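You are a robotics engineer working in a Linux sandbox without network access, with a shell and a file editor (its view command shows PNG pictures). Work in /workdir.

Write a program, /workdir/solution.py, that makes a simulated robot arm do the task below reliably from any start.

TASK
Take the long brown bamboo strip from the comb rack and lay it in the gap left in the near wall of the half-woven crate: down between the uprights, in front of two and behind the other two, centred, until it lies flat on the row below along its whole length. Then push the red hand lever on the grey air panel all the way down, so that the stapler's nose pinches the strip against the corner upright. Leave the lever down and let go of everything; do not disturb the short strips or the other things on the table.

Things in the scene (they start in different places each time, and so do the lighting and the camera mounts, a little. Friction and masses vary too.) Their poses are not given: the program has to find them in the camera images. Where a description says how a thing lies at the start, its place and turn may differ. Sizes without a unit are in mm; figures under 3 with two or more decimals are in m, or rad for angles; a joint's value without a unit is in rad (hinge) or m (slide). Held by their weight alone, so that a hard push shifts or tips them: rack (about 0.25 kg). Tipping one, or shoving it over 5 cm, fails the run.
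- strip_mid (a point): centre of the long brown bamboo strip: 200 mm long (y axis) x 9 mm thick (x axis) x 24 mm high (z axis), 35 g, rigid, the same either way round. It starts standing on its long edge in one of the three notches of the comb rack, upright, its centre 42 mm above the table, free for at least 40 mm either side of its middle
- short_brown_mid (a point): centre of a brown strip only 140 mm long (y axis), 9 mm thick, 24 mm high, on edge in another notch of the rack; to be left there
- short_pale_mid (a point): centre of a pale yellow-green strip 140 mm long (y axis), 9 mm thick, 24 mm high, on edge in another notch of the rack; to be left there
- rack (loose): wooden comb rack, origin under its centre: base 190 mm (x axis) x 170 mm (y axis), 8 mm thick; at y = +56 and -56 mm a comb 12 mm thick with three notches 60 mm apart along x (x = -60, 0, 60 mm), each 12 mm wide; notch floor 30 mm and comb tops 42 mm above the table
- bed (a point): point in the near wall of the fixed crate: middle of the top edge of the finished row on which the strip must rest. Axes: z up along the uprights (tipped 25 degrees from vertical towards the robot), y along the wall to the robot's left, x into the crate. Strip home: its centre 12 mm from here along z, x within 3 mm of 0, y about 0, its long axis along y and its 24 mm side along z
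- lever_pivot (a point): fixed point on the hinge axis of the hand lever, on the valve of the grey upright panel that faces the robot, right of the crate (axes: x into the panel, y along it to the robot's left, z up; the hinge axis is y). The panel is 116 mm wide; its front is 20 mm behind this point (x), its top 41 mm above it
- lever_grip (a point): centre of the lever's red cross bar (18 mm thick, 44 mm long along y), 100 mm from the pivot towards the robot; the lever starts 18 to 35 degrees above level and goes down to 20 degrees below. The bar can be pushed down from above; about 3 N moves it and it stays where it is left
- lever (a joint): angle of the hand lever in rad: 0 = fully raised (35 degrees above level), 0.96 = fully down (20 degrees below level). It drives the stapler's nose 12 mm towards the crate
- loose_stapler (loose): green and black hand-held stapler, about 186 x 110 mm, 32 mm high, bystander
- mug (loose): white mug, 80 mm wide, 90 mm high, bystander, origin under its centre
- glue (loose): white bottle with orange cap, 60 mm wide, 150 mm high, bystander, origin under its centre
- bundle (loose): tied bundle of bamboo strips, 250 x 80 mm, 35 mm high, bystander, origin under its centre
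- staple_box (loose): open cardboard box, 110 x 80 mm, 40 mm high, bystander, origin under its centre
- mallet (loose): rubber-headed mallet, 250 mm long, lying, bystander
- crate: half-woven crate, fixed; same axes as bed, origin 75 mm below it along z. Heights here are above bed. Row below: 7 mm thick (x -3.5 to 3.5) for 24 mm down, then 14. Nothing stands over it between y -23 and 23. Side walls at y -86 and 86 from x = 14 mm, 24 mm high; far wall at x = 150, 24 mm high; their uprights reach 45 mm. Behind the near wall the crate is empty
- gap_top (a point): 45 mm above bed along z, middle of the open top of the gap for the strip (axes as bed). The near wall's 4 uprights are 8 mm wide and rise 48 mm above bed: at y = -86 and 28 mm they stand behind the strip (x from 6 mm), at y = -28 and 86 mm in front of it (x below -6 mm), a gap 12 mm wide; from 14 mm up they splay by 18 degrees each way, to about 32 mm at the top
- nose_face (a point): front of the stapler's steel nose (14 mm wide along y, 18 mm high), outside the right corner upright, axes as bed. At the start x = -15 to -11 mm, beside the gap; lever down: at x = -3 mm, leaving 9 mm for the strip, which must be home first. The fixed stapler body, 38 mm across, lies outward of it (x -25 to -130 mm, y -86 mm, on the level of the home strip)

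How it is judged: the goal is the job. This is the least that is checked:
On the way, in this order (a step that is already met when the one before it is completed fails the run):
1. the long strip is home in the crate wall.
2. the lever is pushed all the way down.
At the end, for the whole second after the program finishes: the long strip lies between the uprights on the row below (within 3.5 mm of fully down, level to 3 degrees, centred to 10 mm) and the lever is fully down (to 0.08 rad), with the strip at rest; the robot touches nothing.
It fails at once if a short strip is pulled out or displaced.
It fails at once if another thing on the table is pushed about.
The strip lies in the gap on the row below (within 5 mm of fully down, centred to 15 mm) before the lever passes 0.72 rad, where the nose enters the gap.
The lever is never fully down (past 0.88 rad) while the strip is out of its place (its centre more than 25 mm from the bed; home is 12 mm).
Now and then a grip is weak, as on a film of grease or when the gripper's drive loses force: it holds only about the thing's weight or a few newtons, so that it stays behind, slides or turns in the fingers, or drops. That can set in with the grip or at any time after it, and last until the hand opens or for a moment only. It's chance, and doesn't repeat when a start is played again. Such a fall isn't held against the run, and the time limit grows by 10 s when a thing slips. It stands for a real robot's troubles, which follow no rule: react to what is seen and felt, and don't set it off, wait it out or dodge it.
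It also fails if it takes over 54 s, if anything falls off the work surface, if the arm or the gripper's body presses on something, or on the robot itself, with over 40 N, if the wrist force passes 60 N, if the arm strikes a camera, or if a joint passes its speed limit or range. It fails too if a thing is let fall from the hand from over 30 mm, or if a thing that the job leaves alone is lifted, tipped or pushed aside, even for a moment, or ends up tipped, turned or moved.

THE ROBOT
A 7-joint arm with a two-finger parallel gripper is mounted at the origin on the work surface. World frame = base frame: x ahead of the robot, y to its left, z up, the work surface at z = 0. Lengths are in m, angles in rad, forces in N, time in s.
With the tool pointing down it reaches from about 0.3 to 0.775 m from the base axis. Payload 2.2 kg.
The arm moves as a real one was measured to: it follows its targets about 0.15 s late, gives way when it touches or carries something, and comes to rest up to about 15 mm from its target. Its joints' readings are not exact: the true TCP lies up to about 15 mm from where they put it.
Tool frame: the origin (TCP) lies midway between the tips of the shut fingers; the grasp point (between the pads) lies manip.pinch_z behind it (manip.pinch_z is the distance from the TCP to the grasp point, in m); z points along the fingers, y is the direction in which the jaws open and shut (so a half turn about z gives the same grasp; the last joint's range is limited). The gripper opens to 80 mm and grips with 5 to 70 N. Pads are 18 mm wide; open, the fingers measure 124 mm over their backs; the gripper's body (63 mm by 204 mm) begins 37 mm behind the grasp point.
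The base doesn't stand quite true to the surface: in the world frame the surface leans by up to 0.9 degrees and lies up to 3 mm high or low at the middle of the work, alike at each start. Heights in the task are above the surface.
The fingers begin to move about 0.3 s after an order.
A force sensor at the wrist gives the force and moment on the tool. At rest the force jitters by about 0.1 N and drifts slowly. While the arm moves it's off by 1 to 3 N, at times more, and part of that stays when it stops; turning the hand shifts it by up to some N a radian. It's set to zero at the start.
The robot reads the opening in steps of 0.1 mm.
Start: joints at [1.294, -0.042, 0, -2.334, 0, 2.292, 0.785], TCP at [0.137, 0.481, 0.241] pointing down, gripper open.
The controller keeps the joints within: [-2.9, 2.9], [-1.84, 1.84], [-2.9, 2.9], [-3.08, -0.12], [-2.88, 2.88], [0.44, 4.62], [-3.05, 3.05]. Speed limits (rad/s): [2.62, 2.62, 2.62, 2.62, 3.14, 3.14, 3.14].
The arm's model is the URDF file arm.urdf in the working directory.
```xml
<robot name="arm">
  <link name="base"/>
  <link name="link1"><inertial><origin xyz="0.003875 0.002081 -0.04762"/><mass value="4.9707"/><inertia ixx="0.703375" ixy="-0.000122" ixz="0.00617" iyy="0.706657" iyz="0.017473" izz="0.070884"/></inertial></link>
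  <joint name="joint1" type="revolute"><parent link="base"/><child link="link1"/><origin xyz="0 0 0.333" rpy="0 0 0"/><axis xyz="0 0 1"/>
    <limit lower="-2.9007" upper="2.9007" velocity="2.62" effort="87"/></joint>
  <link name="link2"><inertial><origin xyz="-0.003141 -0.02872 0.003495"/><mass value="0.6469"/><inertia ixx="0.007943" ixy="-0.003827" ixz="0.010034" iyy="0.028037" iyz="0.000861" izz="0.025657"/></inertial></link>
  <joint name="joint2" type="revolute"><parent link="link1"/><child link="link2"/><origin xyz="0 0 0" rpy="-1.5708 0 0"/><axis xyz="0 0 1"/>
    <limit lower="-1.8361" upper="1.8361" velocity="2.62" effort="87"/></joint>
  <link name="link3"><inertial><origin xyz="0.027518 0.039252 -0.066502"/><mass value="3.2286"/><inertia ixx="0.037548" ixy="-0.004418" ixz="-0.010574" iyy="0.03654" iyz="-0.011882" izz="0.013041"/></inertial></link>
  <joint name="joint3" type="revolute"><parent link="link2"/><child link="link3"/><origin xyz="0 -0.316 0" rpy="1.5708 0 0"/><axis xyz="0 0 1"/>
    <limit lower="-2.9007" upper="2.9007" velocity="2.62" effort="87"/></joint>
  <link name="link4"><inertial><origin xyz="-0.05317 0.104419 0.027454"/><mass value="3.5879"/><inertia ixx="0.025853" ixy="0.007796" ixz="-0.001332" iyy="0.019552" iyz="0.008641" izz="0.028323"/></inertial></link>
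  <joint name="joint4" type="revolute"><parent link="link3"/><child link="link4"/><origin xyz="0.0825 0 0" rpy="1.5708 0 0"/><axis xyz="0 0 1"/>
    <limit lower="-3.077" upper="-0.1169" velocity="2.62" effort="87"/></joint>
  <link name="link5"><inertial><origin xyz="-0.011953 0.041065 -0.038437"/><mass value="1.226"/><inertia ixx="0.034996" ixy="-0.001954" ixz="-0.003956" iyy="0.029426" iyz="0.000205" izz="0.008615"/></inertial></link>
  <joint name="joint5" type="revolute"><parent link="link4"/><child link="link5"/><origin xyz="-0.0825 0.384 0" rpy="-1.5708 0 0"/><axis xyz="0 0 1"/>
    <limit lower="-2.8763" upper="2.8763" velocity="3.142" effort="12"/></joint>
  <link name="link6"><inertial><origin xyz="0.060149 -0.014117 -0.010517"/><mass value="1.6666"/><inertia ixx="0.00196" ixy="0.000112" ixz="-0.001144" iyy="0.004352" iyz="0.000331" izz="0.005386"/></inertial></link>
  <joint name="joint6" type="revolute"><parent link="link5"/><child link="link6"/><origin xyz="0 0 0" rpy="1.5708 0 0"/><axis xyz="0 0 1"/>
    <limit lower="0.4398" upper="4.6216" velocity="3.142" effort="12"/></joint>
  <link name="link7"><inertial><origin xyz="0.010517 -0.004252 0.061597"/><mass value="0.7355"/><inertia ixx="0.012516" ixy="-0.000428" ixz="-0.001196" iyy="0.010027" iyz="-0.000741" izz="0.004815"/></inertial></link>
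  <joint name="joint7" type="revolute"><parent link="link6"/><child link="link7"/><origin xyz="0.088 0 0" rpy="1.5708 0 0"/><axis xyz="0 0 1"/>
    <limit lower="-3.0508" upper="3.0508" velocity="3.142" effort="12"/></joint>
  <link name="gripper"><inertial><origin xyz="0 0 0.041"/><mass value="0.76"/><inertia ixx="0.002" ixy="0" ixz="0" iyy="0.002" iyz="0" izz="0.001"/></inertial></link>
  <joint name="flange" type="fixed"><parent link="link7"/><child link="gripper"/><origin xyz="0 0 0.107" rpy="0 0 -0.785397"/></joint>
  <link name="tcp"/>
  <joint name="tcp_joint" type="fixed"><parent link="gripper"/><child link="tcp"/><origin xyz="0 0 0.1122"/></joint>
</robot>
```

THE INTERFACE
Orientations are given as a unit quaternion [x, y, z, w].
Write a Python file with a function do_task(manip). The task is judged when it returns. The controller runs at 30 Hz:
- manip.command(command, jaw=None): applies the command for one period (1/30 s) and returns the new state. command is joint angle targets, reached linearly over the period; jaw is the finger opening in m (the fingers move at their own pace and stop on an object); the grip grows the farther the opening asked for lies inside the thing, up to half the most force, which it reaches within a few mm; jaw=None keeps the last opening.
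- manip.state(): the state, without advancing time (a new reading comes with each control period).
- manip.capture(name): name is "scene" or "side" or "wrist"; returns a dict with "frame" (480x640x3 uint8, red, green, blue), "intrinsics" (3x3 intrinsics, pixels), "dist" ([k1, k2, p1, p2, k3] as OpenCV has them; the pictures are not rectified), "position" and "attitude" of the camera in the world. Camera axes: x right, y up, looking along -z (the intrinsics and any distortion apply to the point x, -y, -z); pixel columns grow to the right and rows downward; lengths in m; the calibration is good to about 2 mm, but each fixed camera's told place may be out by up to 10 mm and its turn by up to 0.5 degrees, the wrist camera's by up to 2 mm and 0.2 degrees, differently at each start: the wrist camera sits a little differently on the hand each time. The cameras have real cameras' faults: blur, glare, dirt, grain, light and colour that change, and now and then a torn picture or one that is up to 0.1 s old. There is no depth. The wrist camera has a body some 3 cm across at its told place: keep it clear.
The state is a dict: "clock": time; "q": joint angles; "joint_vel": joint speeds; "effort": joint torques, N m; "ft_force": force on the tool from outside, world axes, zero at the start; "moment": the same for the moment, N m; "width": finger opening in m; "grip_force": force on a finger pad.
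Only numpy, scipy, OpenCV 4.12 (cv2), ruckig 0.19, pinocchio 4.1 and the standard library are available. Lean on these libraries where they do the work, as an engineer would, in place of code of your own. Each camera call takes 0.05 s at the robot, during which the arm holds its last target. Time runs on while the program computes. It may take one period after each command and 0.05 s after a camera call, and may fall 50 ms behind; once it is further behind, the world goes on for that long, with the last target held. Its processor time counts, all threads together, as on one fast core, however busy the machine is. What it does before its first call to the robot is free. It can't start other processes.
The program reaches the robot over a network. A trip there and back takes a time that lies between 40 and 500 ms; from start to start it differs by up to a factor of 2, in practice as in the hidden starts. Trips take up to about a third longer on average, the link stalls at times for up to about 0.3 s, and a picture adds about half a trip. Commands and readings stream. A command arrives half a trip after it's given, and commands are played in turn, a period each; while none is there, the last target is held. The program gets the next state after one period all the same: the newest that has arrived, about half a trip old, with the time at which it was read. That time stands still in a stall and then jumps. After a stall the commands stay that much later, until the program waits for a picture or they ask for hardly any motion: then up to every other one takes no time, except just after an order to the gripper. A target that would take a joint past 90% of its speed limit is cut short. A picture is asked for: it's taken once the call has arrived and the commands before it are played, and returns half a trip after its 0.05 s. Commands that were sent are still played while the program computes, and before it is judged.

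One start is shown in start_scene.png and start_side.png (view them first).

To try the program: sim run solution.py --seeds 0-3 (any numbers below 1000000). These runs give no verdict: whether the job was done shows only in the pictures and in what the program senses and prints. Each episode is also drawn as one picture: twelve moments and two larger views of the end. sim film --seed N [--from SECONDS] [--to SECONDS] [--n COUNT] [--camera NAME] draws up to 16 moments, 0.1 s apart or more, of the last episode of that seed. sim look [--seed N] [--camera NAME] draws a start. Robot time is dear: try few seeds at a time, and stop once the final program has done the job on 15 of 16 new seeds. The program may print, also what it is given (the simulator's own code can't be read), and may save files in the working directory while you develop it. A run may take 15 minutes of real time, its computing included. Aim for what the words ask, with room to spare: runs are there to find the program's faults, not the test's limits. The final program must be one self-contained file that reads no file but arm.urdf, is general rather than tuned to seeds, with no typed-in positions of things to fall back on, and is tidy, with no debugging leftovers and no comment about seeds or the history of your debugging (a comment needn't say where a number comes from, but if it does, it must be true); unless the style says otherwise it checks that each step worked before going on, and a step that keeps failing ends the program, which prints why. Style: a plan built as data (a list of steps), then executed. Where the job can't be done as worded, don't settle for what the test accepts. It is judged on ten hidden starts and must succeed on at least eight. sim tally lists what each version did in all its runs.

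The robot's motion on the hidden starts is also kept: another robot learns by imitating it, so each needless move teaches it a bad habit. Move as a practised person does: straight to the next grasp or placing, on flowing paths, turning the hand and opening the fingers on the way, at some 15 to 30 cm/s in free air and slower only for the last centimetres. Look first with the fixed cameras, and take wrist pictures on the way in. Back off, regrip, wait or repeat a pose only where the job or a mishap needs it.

View /workdir/start_scene.png

View /workdir/start_side.png

```bash
cd /workdir; ls -la; sim --help; sim run --help; sim look --help; sim film --help; nproc; python3 -V
```

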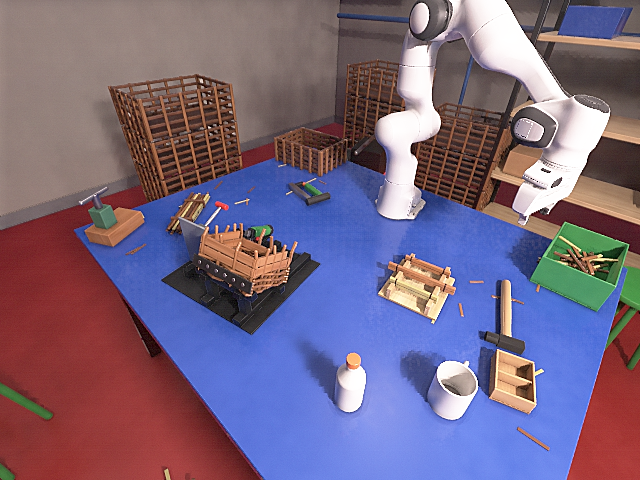

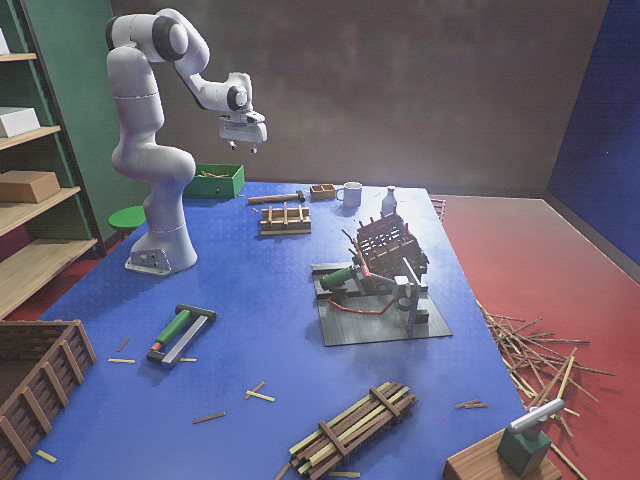

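```text
total 1052
drwxr-xr-x  3 agent agent   4096 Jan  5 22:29 .
drwxr-xr-x 23 root  root    4096 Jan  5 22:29 ..
-rw-r--r--  1 agent agent   3568 Jan  1  1970 arm.urdf
drwxr-xr-x  2 agent agent   4096 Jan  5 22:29 pics
-rw-r--r--  1 agent agent 523939 Jan  1  1970 start_scene.png
-rw-r--r--  1 agent agent 532794 Jan  1  1970 start_side.png
usage: sim [-h] {run,look,film,tally} ...

positional arguments:
  {run,look,film,tally}

options:
  -h, --help            show this help message and exit
usage: sim run [-h] [--seeds SEEDS] [--film] program

positional arguments:
  program

options:
  -h, --help     show this help message and exit
  --seeds SEEDS
  --film
usage: sim look [-h] [--seed SEED] [--camera CAMERA]

options:
  -h, --help       show this help message and exit
  --seed SEED
  --camera CAMERA
usage: sim film [-h] [--seed SEED] [--from START] [--to STOP] [--n N]
                [--camera CAMERA]

options:
  -h, --help       show this help message and exit
  --seed SEED
  --from START
  --to STOP
  --n N
  --camera CAMERA
4
Python 3.13.15
```

```bash
cd /workdir; sim look --seed 0; sim look --seed 1 --camera wrist;  sim look --seed 1 --camera scene; sim look --seed 1 --camera foo; ls -la pics; sim tally; python3 -c "import matplotlib, PIL; print('ok')"; pip list 2>/dev/null
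```

```text
picture: /workdir/pics/look_1.png
picture: /workdir/pics/look_2.png
picture: /workdir/pics/look_3.png
total 1552
drwxr-xr-x 2 agent agent   4096 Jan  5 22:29 .
drwxr-xr-x 3 agent agent   4096 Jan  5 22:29 ..
-rw-r--r-- 1 agent agent 781187 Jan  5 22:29 look_1.png
-rw-r--r-- 1 agent agent 331873 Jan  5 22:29 look_2.png
-rw-r--r-- 1 agent agent 460461 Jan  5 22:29 look_3.png
no runs yet
refused: cameras: scene, side, wrist
Traceback (most recent call last):
  File "<string>", line 1, in <module>
    import matplotlib, PIL; print('ok')
    ^^^^^^^^^^^^^^^^^^^^^^
ModuleNotFoundError: No module named 'matplotlib'
```

View /workdir/pics/look_1.png

View /workdir/pics/look_2.png

View /workdir/pics/look_3.png

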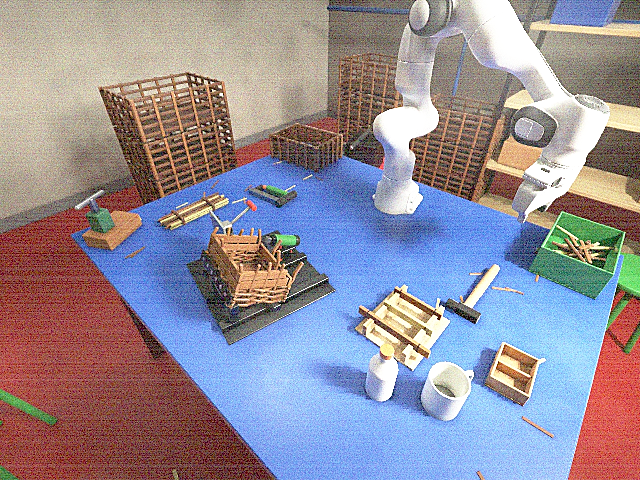

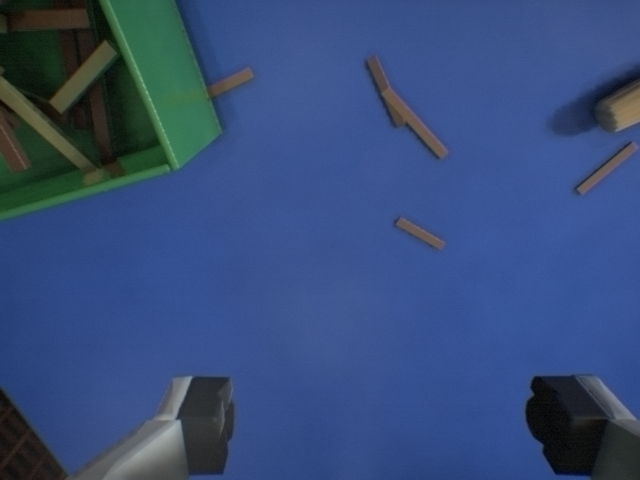

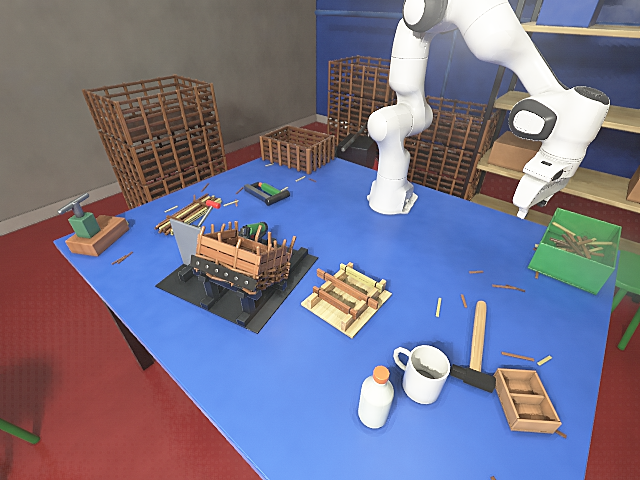

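```bash
cd /workdir; mkdir -p dev data; cat > dev/cap0.py <<'E'
import numpy as np, pickle, time, os, glob
def do_task(manip):
    s=manip.state()
    d={'s':s,'pinch':manip.pinch_z}
    for n in ('scene','side','wrist'):
        d[n]=manip.capture(n)
        print(n,manip.state()['clock'],{k:np.round(v,4).tolist() for k,v in d[n].items() if k!='frame'})
    print(s,manip.pinch_z)
    pickle.dump(d,open('data/c_%d.pkl'%time.time_ns(),'wb'))
E
time sim run dev/cap0.py --seeds 0-1; ls data
```

```text
seed 0: ran (1.77 s)
  peaks (forces smoothed over 0.04 s; joint_speed as a share of its limit): {'wrist_N': 0.05, 'joint_speed': 0.0}
  printed:
    scene 0.1167 {'intrinsics': [[327.9556, 0.0, 319.5], [0.0, 327.9556, 239.5], [0.0, 0.0, 1.0]], 'dist': [-0.0058, 0.0002, 0.0, 0.0, 0.0], 'position': [1.0464, 0.5285, 0.7244], 'attitude': [0.1864, 0.3924, 0.824, 0.3638]}
    side 0.2583 {'intrinsics': [[366.18, 0.0, 321.49], [0.0, 366.23, 235.12], [0.0, 0.0, 1.0]], 'dist': [-0.033, 0.0374, 0.0003, -0.0001, -0.013], 'position': [0.5581, -0.9929, 0.6424], 'attitude': [0.5246, 0.0144, 0.0318, 0.8506]}
    wrist 0.45 {'intrinsics': [[429.16, 0.0, 319.5], [0.0, 430.3333, 239.5], [0.0, 0.0, 1.0]], 'dist': [-0.0516, 0.06, 0.0, 0.0, 0.0], 'position': [0.1424, 0.5637, 0.3312], 'attitude': [-0.1883, 0.0264, -0.1351, 0.9724]}
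    {'clock': 0.0, 'q': array([ 1.29389362e+00, -3.77254533e-02,  1.12525630e-04, -2.33359622e+00,
           -6.19196418e-06,  2.29254630e+00,  7.85412186e-01]), 'joint_vel': array([-0.00198657, -0.00030524, -0.0017951 ,  0.00037973,  0.00069713,
            0.00237295,  0.00037869]), 'effort': array([-8.13164038e-02, -2.79350382e+01, -7.83774072e-02,  2.09634130e+01,
            4.56790269e-01,  2.33791822e+00, -2.55834090e-02]), 'ft_force': array([0., 0., 0.]), 'moment': array([-0.00140651, -0.00090978, -0.00211562]), 'grip_force': 0.0, 'width': 0.080484} 0.0088
seed 1: ran (1.65 s)
  peaks (forces smoothed over 0.04 s; joint_speed as a share of its limit): {'wrist_N': 0.05, 'joint_speed': 0.0}
  printed:
    scene 0.1 {'intrinsics': [[327.9556, 0.0, 319.5], [0.0, 327.9556, 239.5], [0.0, 0.0, 1.0]], 'dist': [-0.0058, 0.0002, 0.0, 0.0, 0.0], 'position': [1.051, 0.5089, 0.6819], 'attitude': [0.1937, 0.3957, 0.8152, 0.3758]}
    side 0.2083 {'intrinsics': [[366.18, 0.0, 321.49], [0.0, 366.23, 235.12], [0.0, 0.0, 1.0]], 'dist': [-0.033, 0.0374, 0.0003, -0.0001, -0.013], 'position': [0.5577, -0.9792, 0.6575], 'attitude': [0.5172, 0.0235, 0.016, 0.8554]}
    wrist 0.3333 {'intrinsics': [[429.16, 0.0, 319.5], [0.0, 430.3333, 239.5], [0.0, 0.0, 1.0]], 'dist': [-0.0516, 0.06, 0.0, 0.0, 0.0], 'position': [0.1424, 0.5637, 0.3312], 'attitude': [-0.1883, 0.0264, -0.1351, 0.9724]}
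    {'clock': 0.0, 'q': array([ 1.29390145e+00, -3.77182791e-02,  1.01608443e-04, -2.33360401e+00,
           -3.98058050e-06,  2.29256700e+00,  7.85396713e-01]), 'joint_vel': array([-0.00170423,  0.00041181,  0.00188857,  0.00205004,  0.00093949,
            0.00090739,  0.00093185]), 'effort': array([-7.72177920e-02, -2.79045407e+01, -6.37161163e-02,  2.09997169e+01,
            4.83957112e-01,  2.34963143e+00, -2.60609189e-02]), 'ft_force': array([0., 0., 0.]), 'moment': array([ 0.00208771, -0.00477659,  0.0014132 ]), 'grip_force': 0.0, 'width': 0.080484} 0.0088
2 run
c_1799188241921722809.pkl
c_1799188241942328698.pkl

real	0m3.457s
user	0m0.024s
sys	0m0.008s
```

```bash
cd /workdir; i=0; for f in data/c_*.pkl; do mv $f data/s$i.pkl; i=$((i+1)); done
for s in $(seq 2 19); do sim run dev/cap0.py --seeds $s | grep -E "seed|wrist 0" | cut -c1-30; mv data/c_*.pkl data/s$s.pkl; done
cat > dev/common.py <<'E'
import numpy as np, cv2, pickle, pinocchio as pin
from scipy.spatial.transform import Rotation as Rot
np.set_printoptions(precision=4,suppress=True,linewidth=160)
M=pin.buildModelFromUrdf('/workdir/arm.urdf');D=M.createData();F=M.getFrameId('tcp')
def fk(q):
    pin.framesForwardKinematics(M,D,np.array(q));return D.oMf[F].homogeneous.copy()
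def camT(c):
    T=np.eye(4);T[:3,:3]=Rot.from_quat(c['attitude']).as_matrix()@np.diag([1,-1,-1]);T[:3,3]=c['position'];return T
def proj(c,P):
    T=np.linalg.inv(camT(c));P=np.asarray(P,float).reshape(-1,3)@T[:3,:3].T+T[:3,3]
    return cv2.projectPoints(P,np.zeros(3),np.zeros(3),np.array(c['intrinsics']),np.array(c['dist']))[0][:,0]
def ray(c,uv):
    x=cv2.undistortPoints(np.array(uv,float).reshape(-1,1,2),np.array(c['intrinsics']),np.array(c['dist']))[0,0]
    T=camT(c);d=T[:3,:3]@np.r_[x,1];return T[:3,3],d/np.linalg.norm(d)
def tri(rs):
    A=sum(np.eye(3)-np.outer(d,d) for o,d in rs);b=sum((np.eye(3)-np.outer(d,d))@o for o,d in rs);return np.linalg.solve(A,b)
def load(s): return pickle.load(open('/workdir/data/s%d.pkl'%s,'rb'))
E
cat > dev/v1.py <<'E'
from common import *
d=load(0);print(np.linalg.inv(fk(d['s']['q']))@camT(d['wrist']));print(fk(d['s']['q']))
for cam,(x0,y0,x1,y1) in (('scene',(140,170,480,390)),('side',(220,170,500,390))):
    ims=[cv2.resize(load(s)[cam]['frame'][y0:y1,x0:x1,::-1],None,fx=1.5,fy=1.5,interpolation=cv2.INTER_CUBIC) for s in range(16)]
    cv2.imwrite('../pics/m_%s.png'%cam,np.vstack([np.hstack(ims[i:i+4]) for i in range(0,16,4)]))
E
cd dev; python3 v1.py
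```

View /workdir/pics/m_scene.png

View /workdir/pics/m_side.png

```text
seed 2: ran (1.74 s)
    wrist 0.4083 {'intrinsics'
seed 3: ran (1.78 s)
    wrist 0.45 {'intrinsics': 
seed 4: ran (1.77 s)
    wrist 0.4333 {'intrinsics'
seed 5: ran (1.64 s)
    wrist 0.325 {'intrinsics':
seed 6: ran (1.71 s)
    wrist 0.3833 {'intrinsics'
seed 7: ran (1.68 s)
    wrist 0.3583 {'intrinsics'
seed 8: ran (1.77 s)
    wrist 0.4417 {'intrinsics'
seed 9: ran (1.63 s)
    wrist 0.3167 {'intrinsics'
seed 10: ran (1.71 s)
    wrist 0.3833 {'intrinsics'
seed 11: ran (1.65 s)
    wrist 0.3333 {'intrinsics'
seed 12: ran (1.71 s)
    wrist 0.3833 {'intrinsics'
seed 13: ran (1.77 s)
    wrist 0.4417 {'intrinsics'
seed 14: ran (1.67 s)
    wrist 0.35 {'intrinsics': 
seed 15: ran (1.77 s)
    wrist 0.4333 {'intrinsics'
seed 16: ran (1.78 s)
    wrist 0.45 {'intrinsics': 
seed 17: ran (1.79 s)
    wrist 0.4583 {'intrinsics'
seed 18: ran (1.72 s)
    wrist 0.4 {'intrinsics': [
seed 19: ran (1.67 s)
    wrist 0.35 {'intrinsics': 
[[ 0.0006 -0.9289 -0.3703  0.0809]
 [ 1.      0.0007 -0.0002 -0.0171]
 [ 0.0005 -0.3703  0.9289 -0.092 ]
 [ 0.      0.      0.      1.    ]]
[[ 0.2733  0.9619 -0.0009  0.1366]
 [ 0.9619 -0.2733 -0.0032  0.4809]
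 [-0.0033 -0.     -1.      0.2395]
 [ 0.      0.      0.      1.    ]]
```

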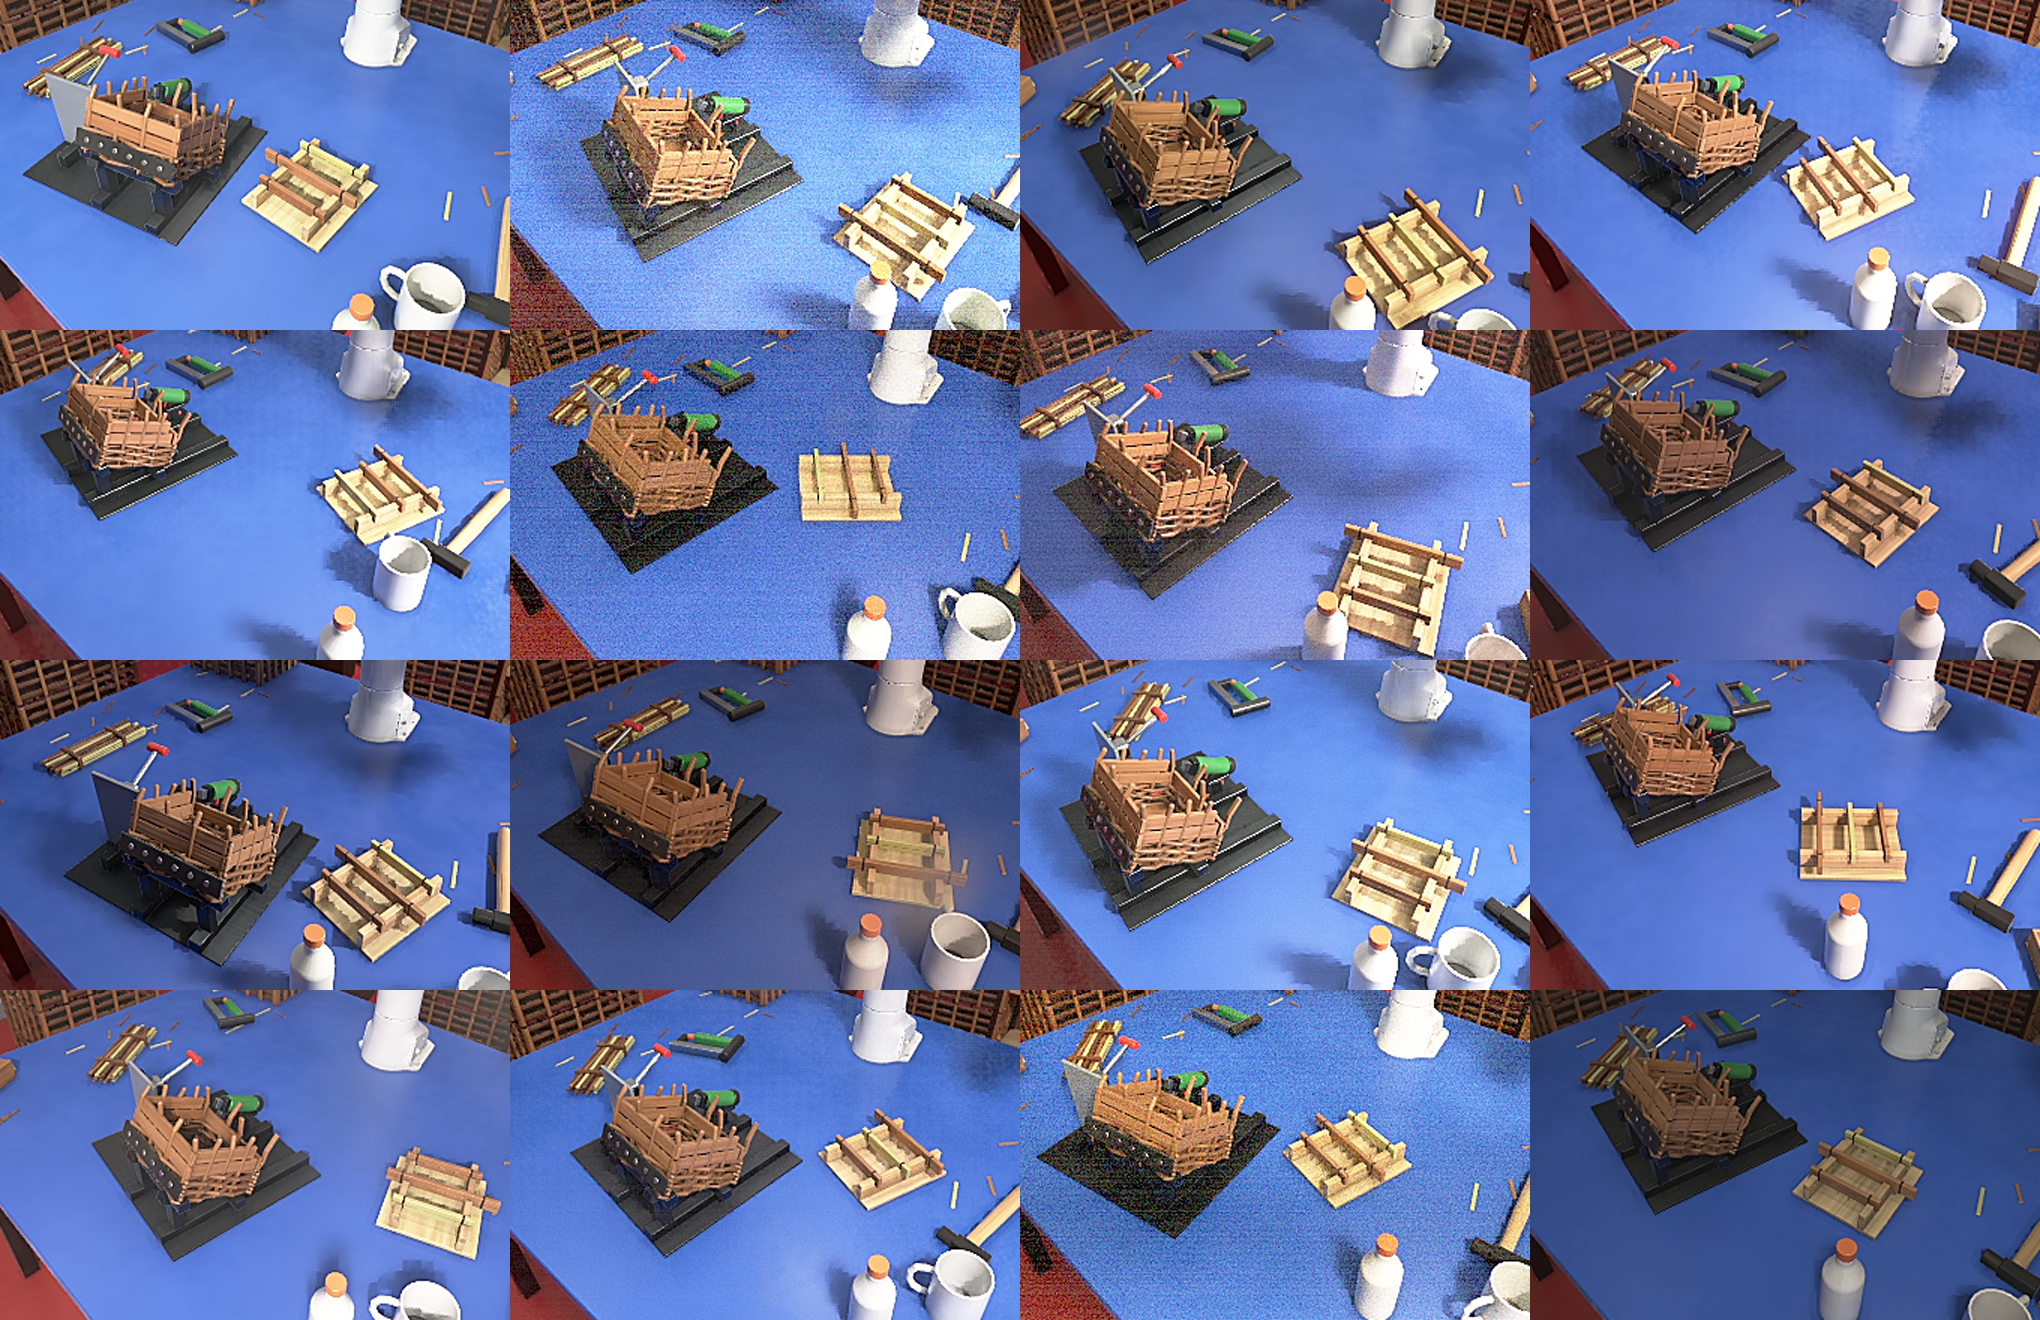

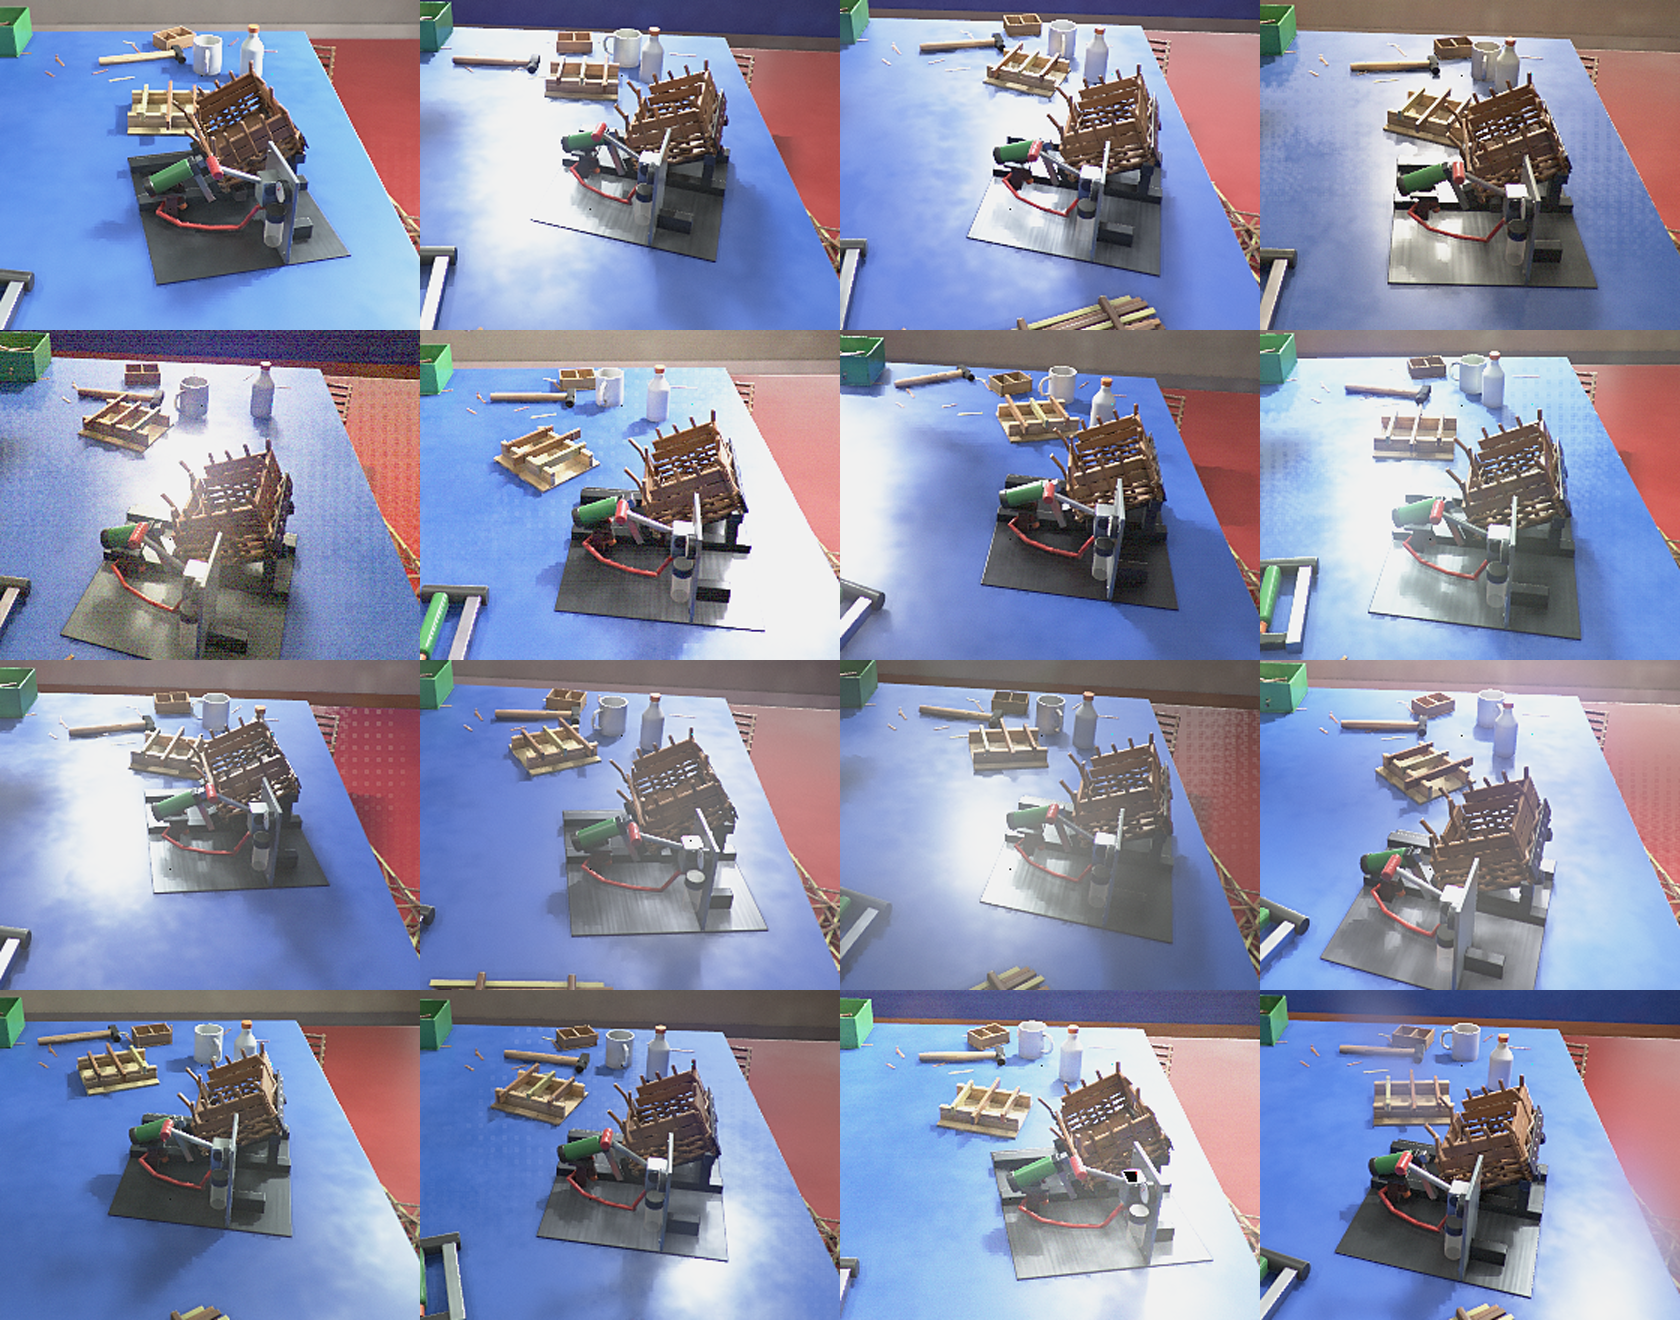

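```bash
cd /workdir/dev; mv ../data/s0.pkl ../data/t; mv ../data/s1.pkl ../data/s0.pkl; mv ../data/t ../data/s1.pkl
cat > v2.py <<'E'
from common import *
d=load(1)
a=cv2.resize(d['scene']['frame'][180:340,140:340,::-1],None,fx=5,fy=5,interpolation=cv2.INTER_CUBIC)
b=cv2.resize(d['side']['frame'][205:365,280:480,::-1],None,fx=5,fy=5,interpolation=cv2.INTER_CUBIC)
cv2.imwrite('../pics/z.png',np.hstack([a,b]))
E
python3 v2.py
```

View /workdir/pics/z.png

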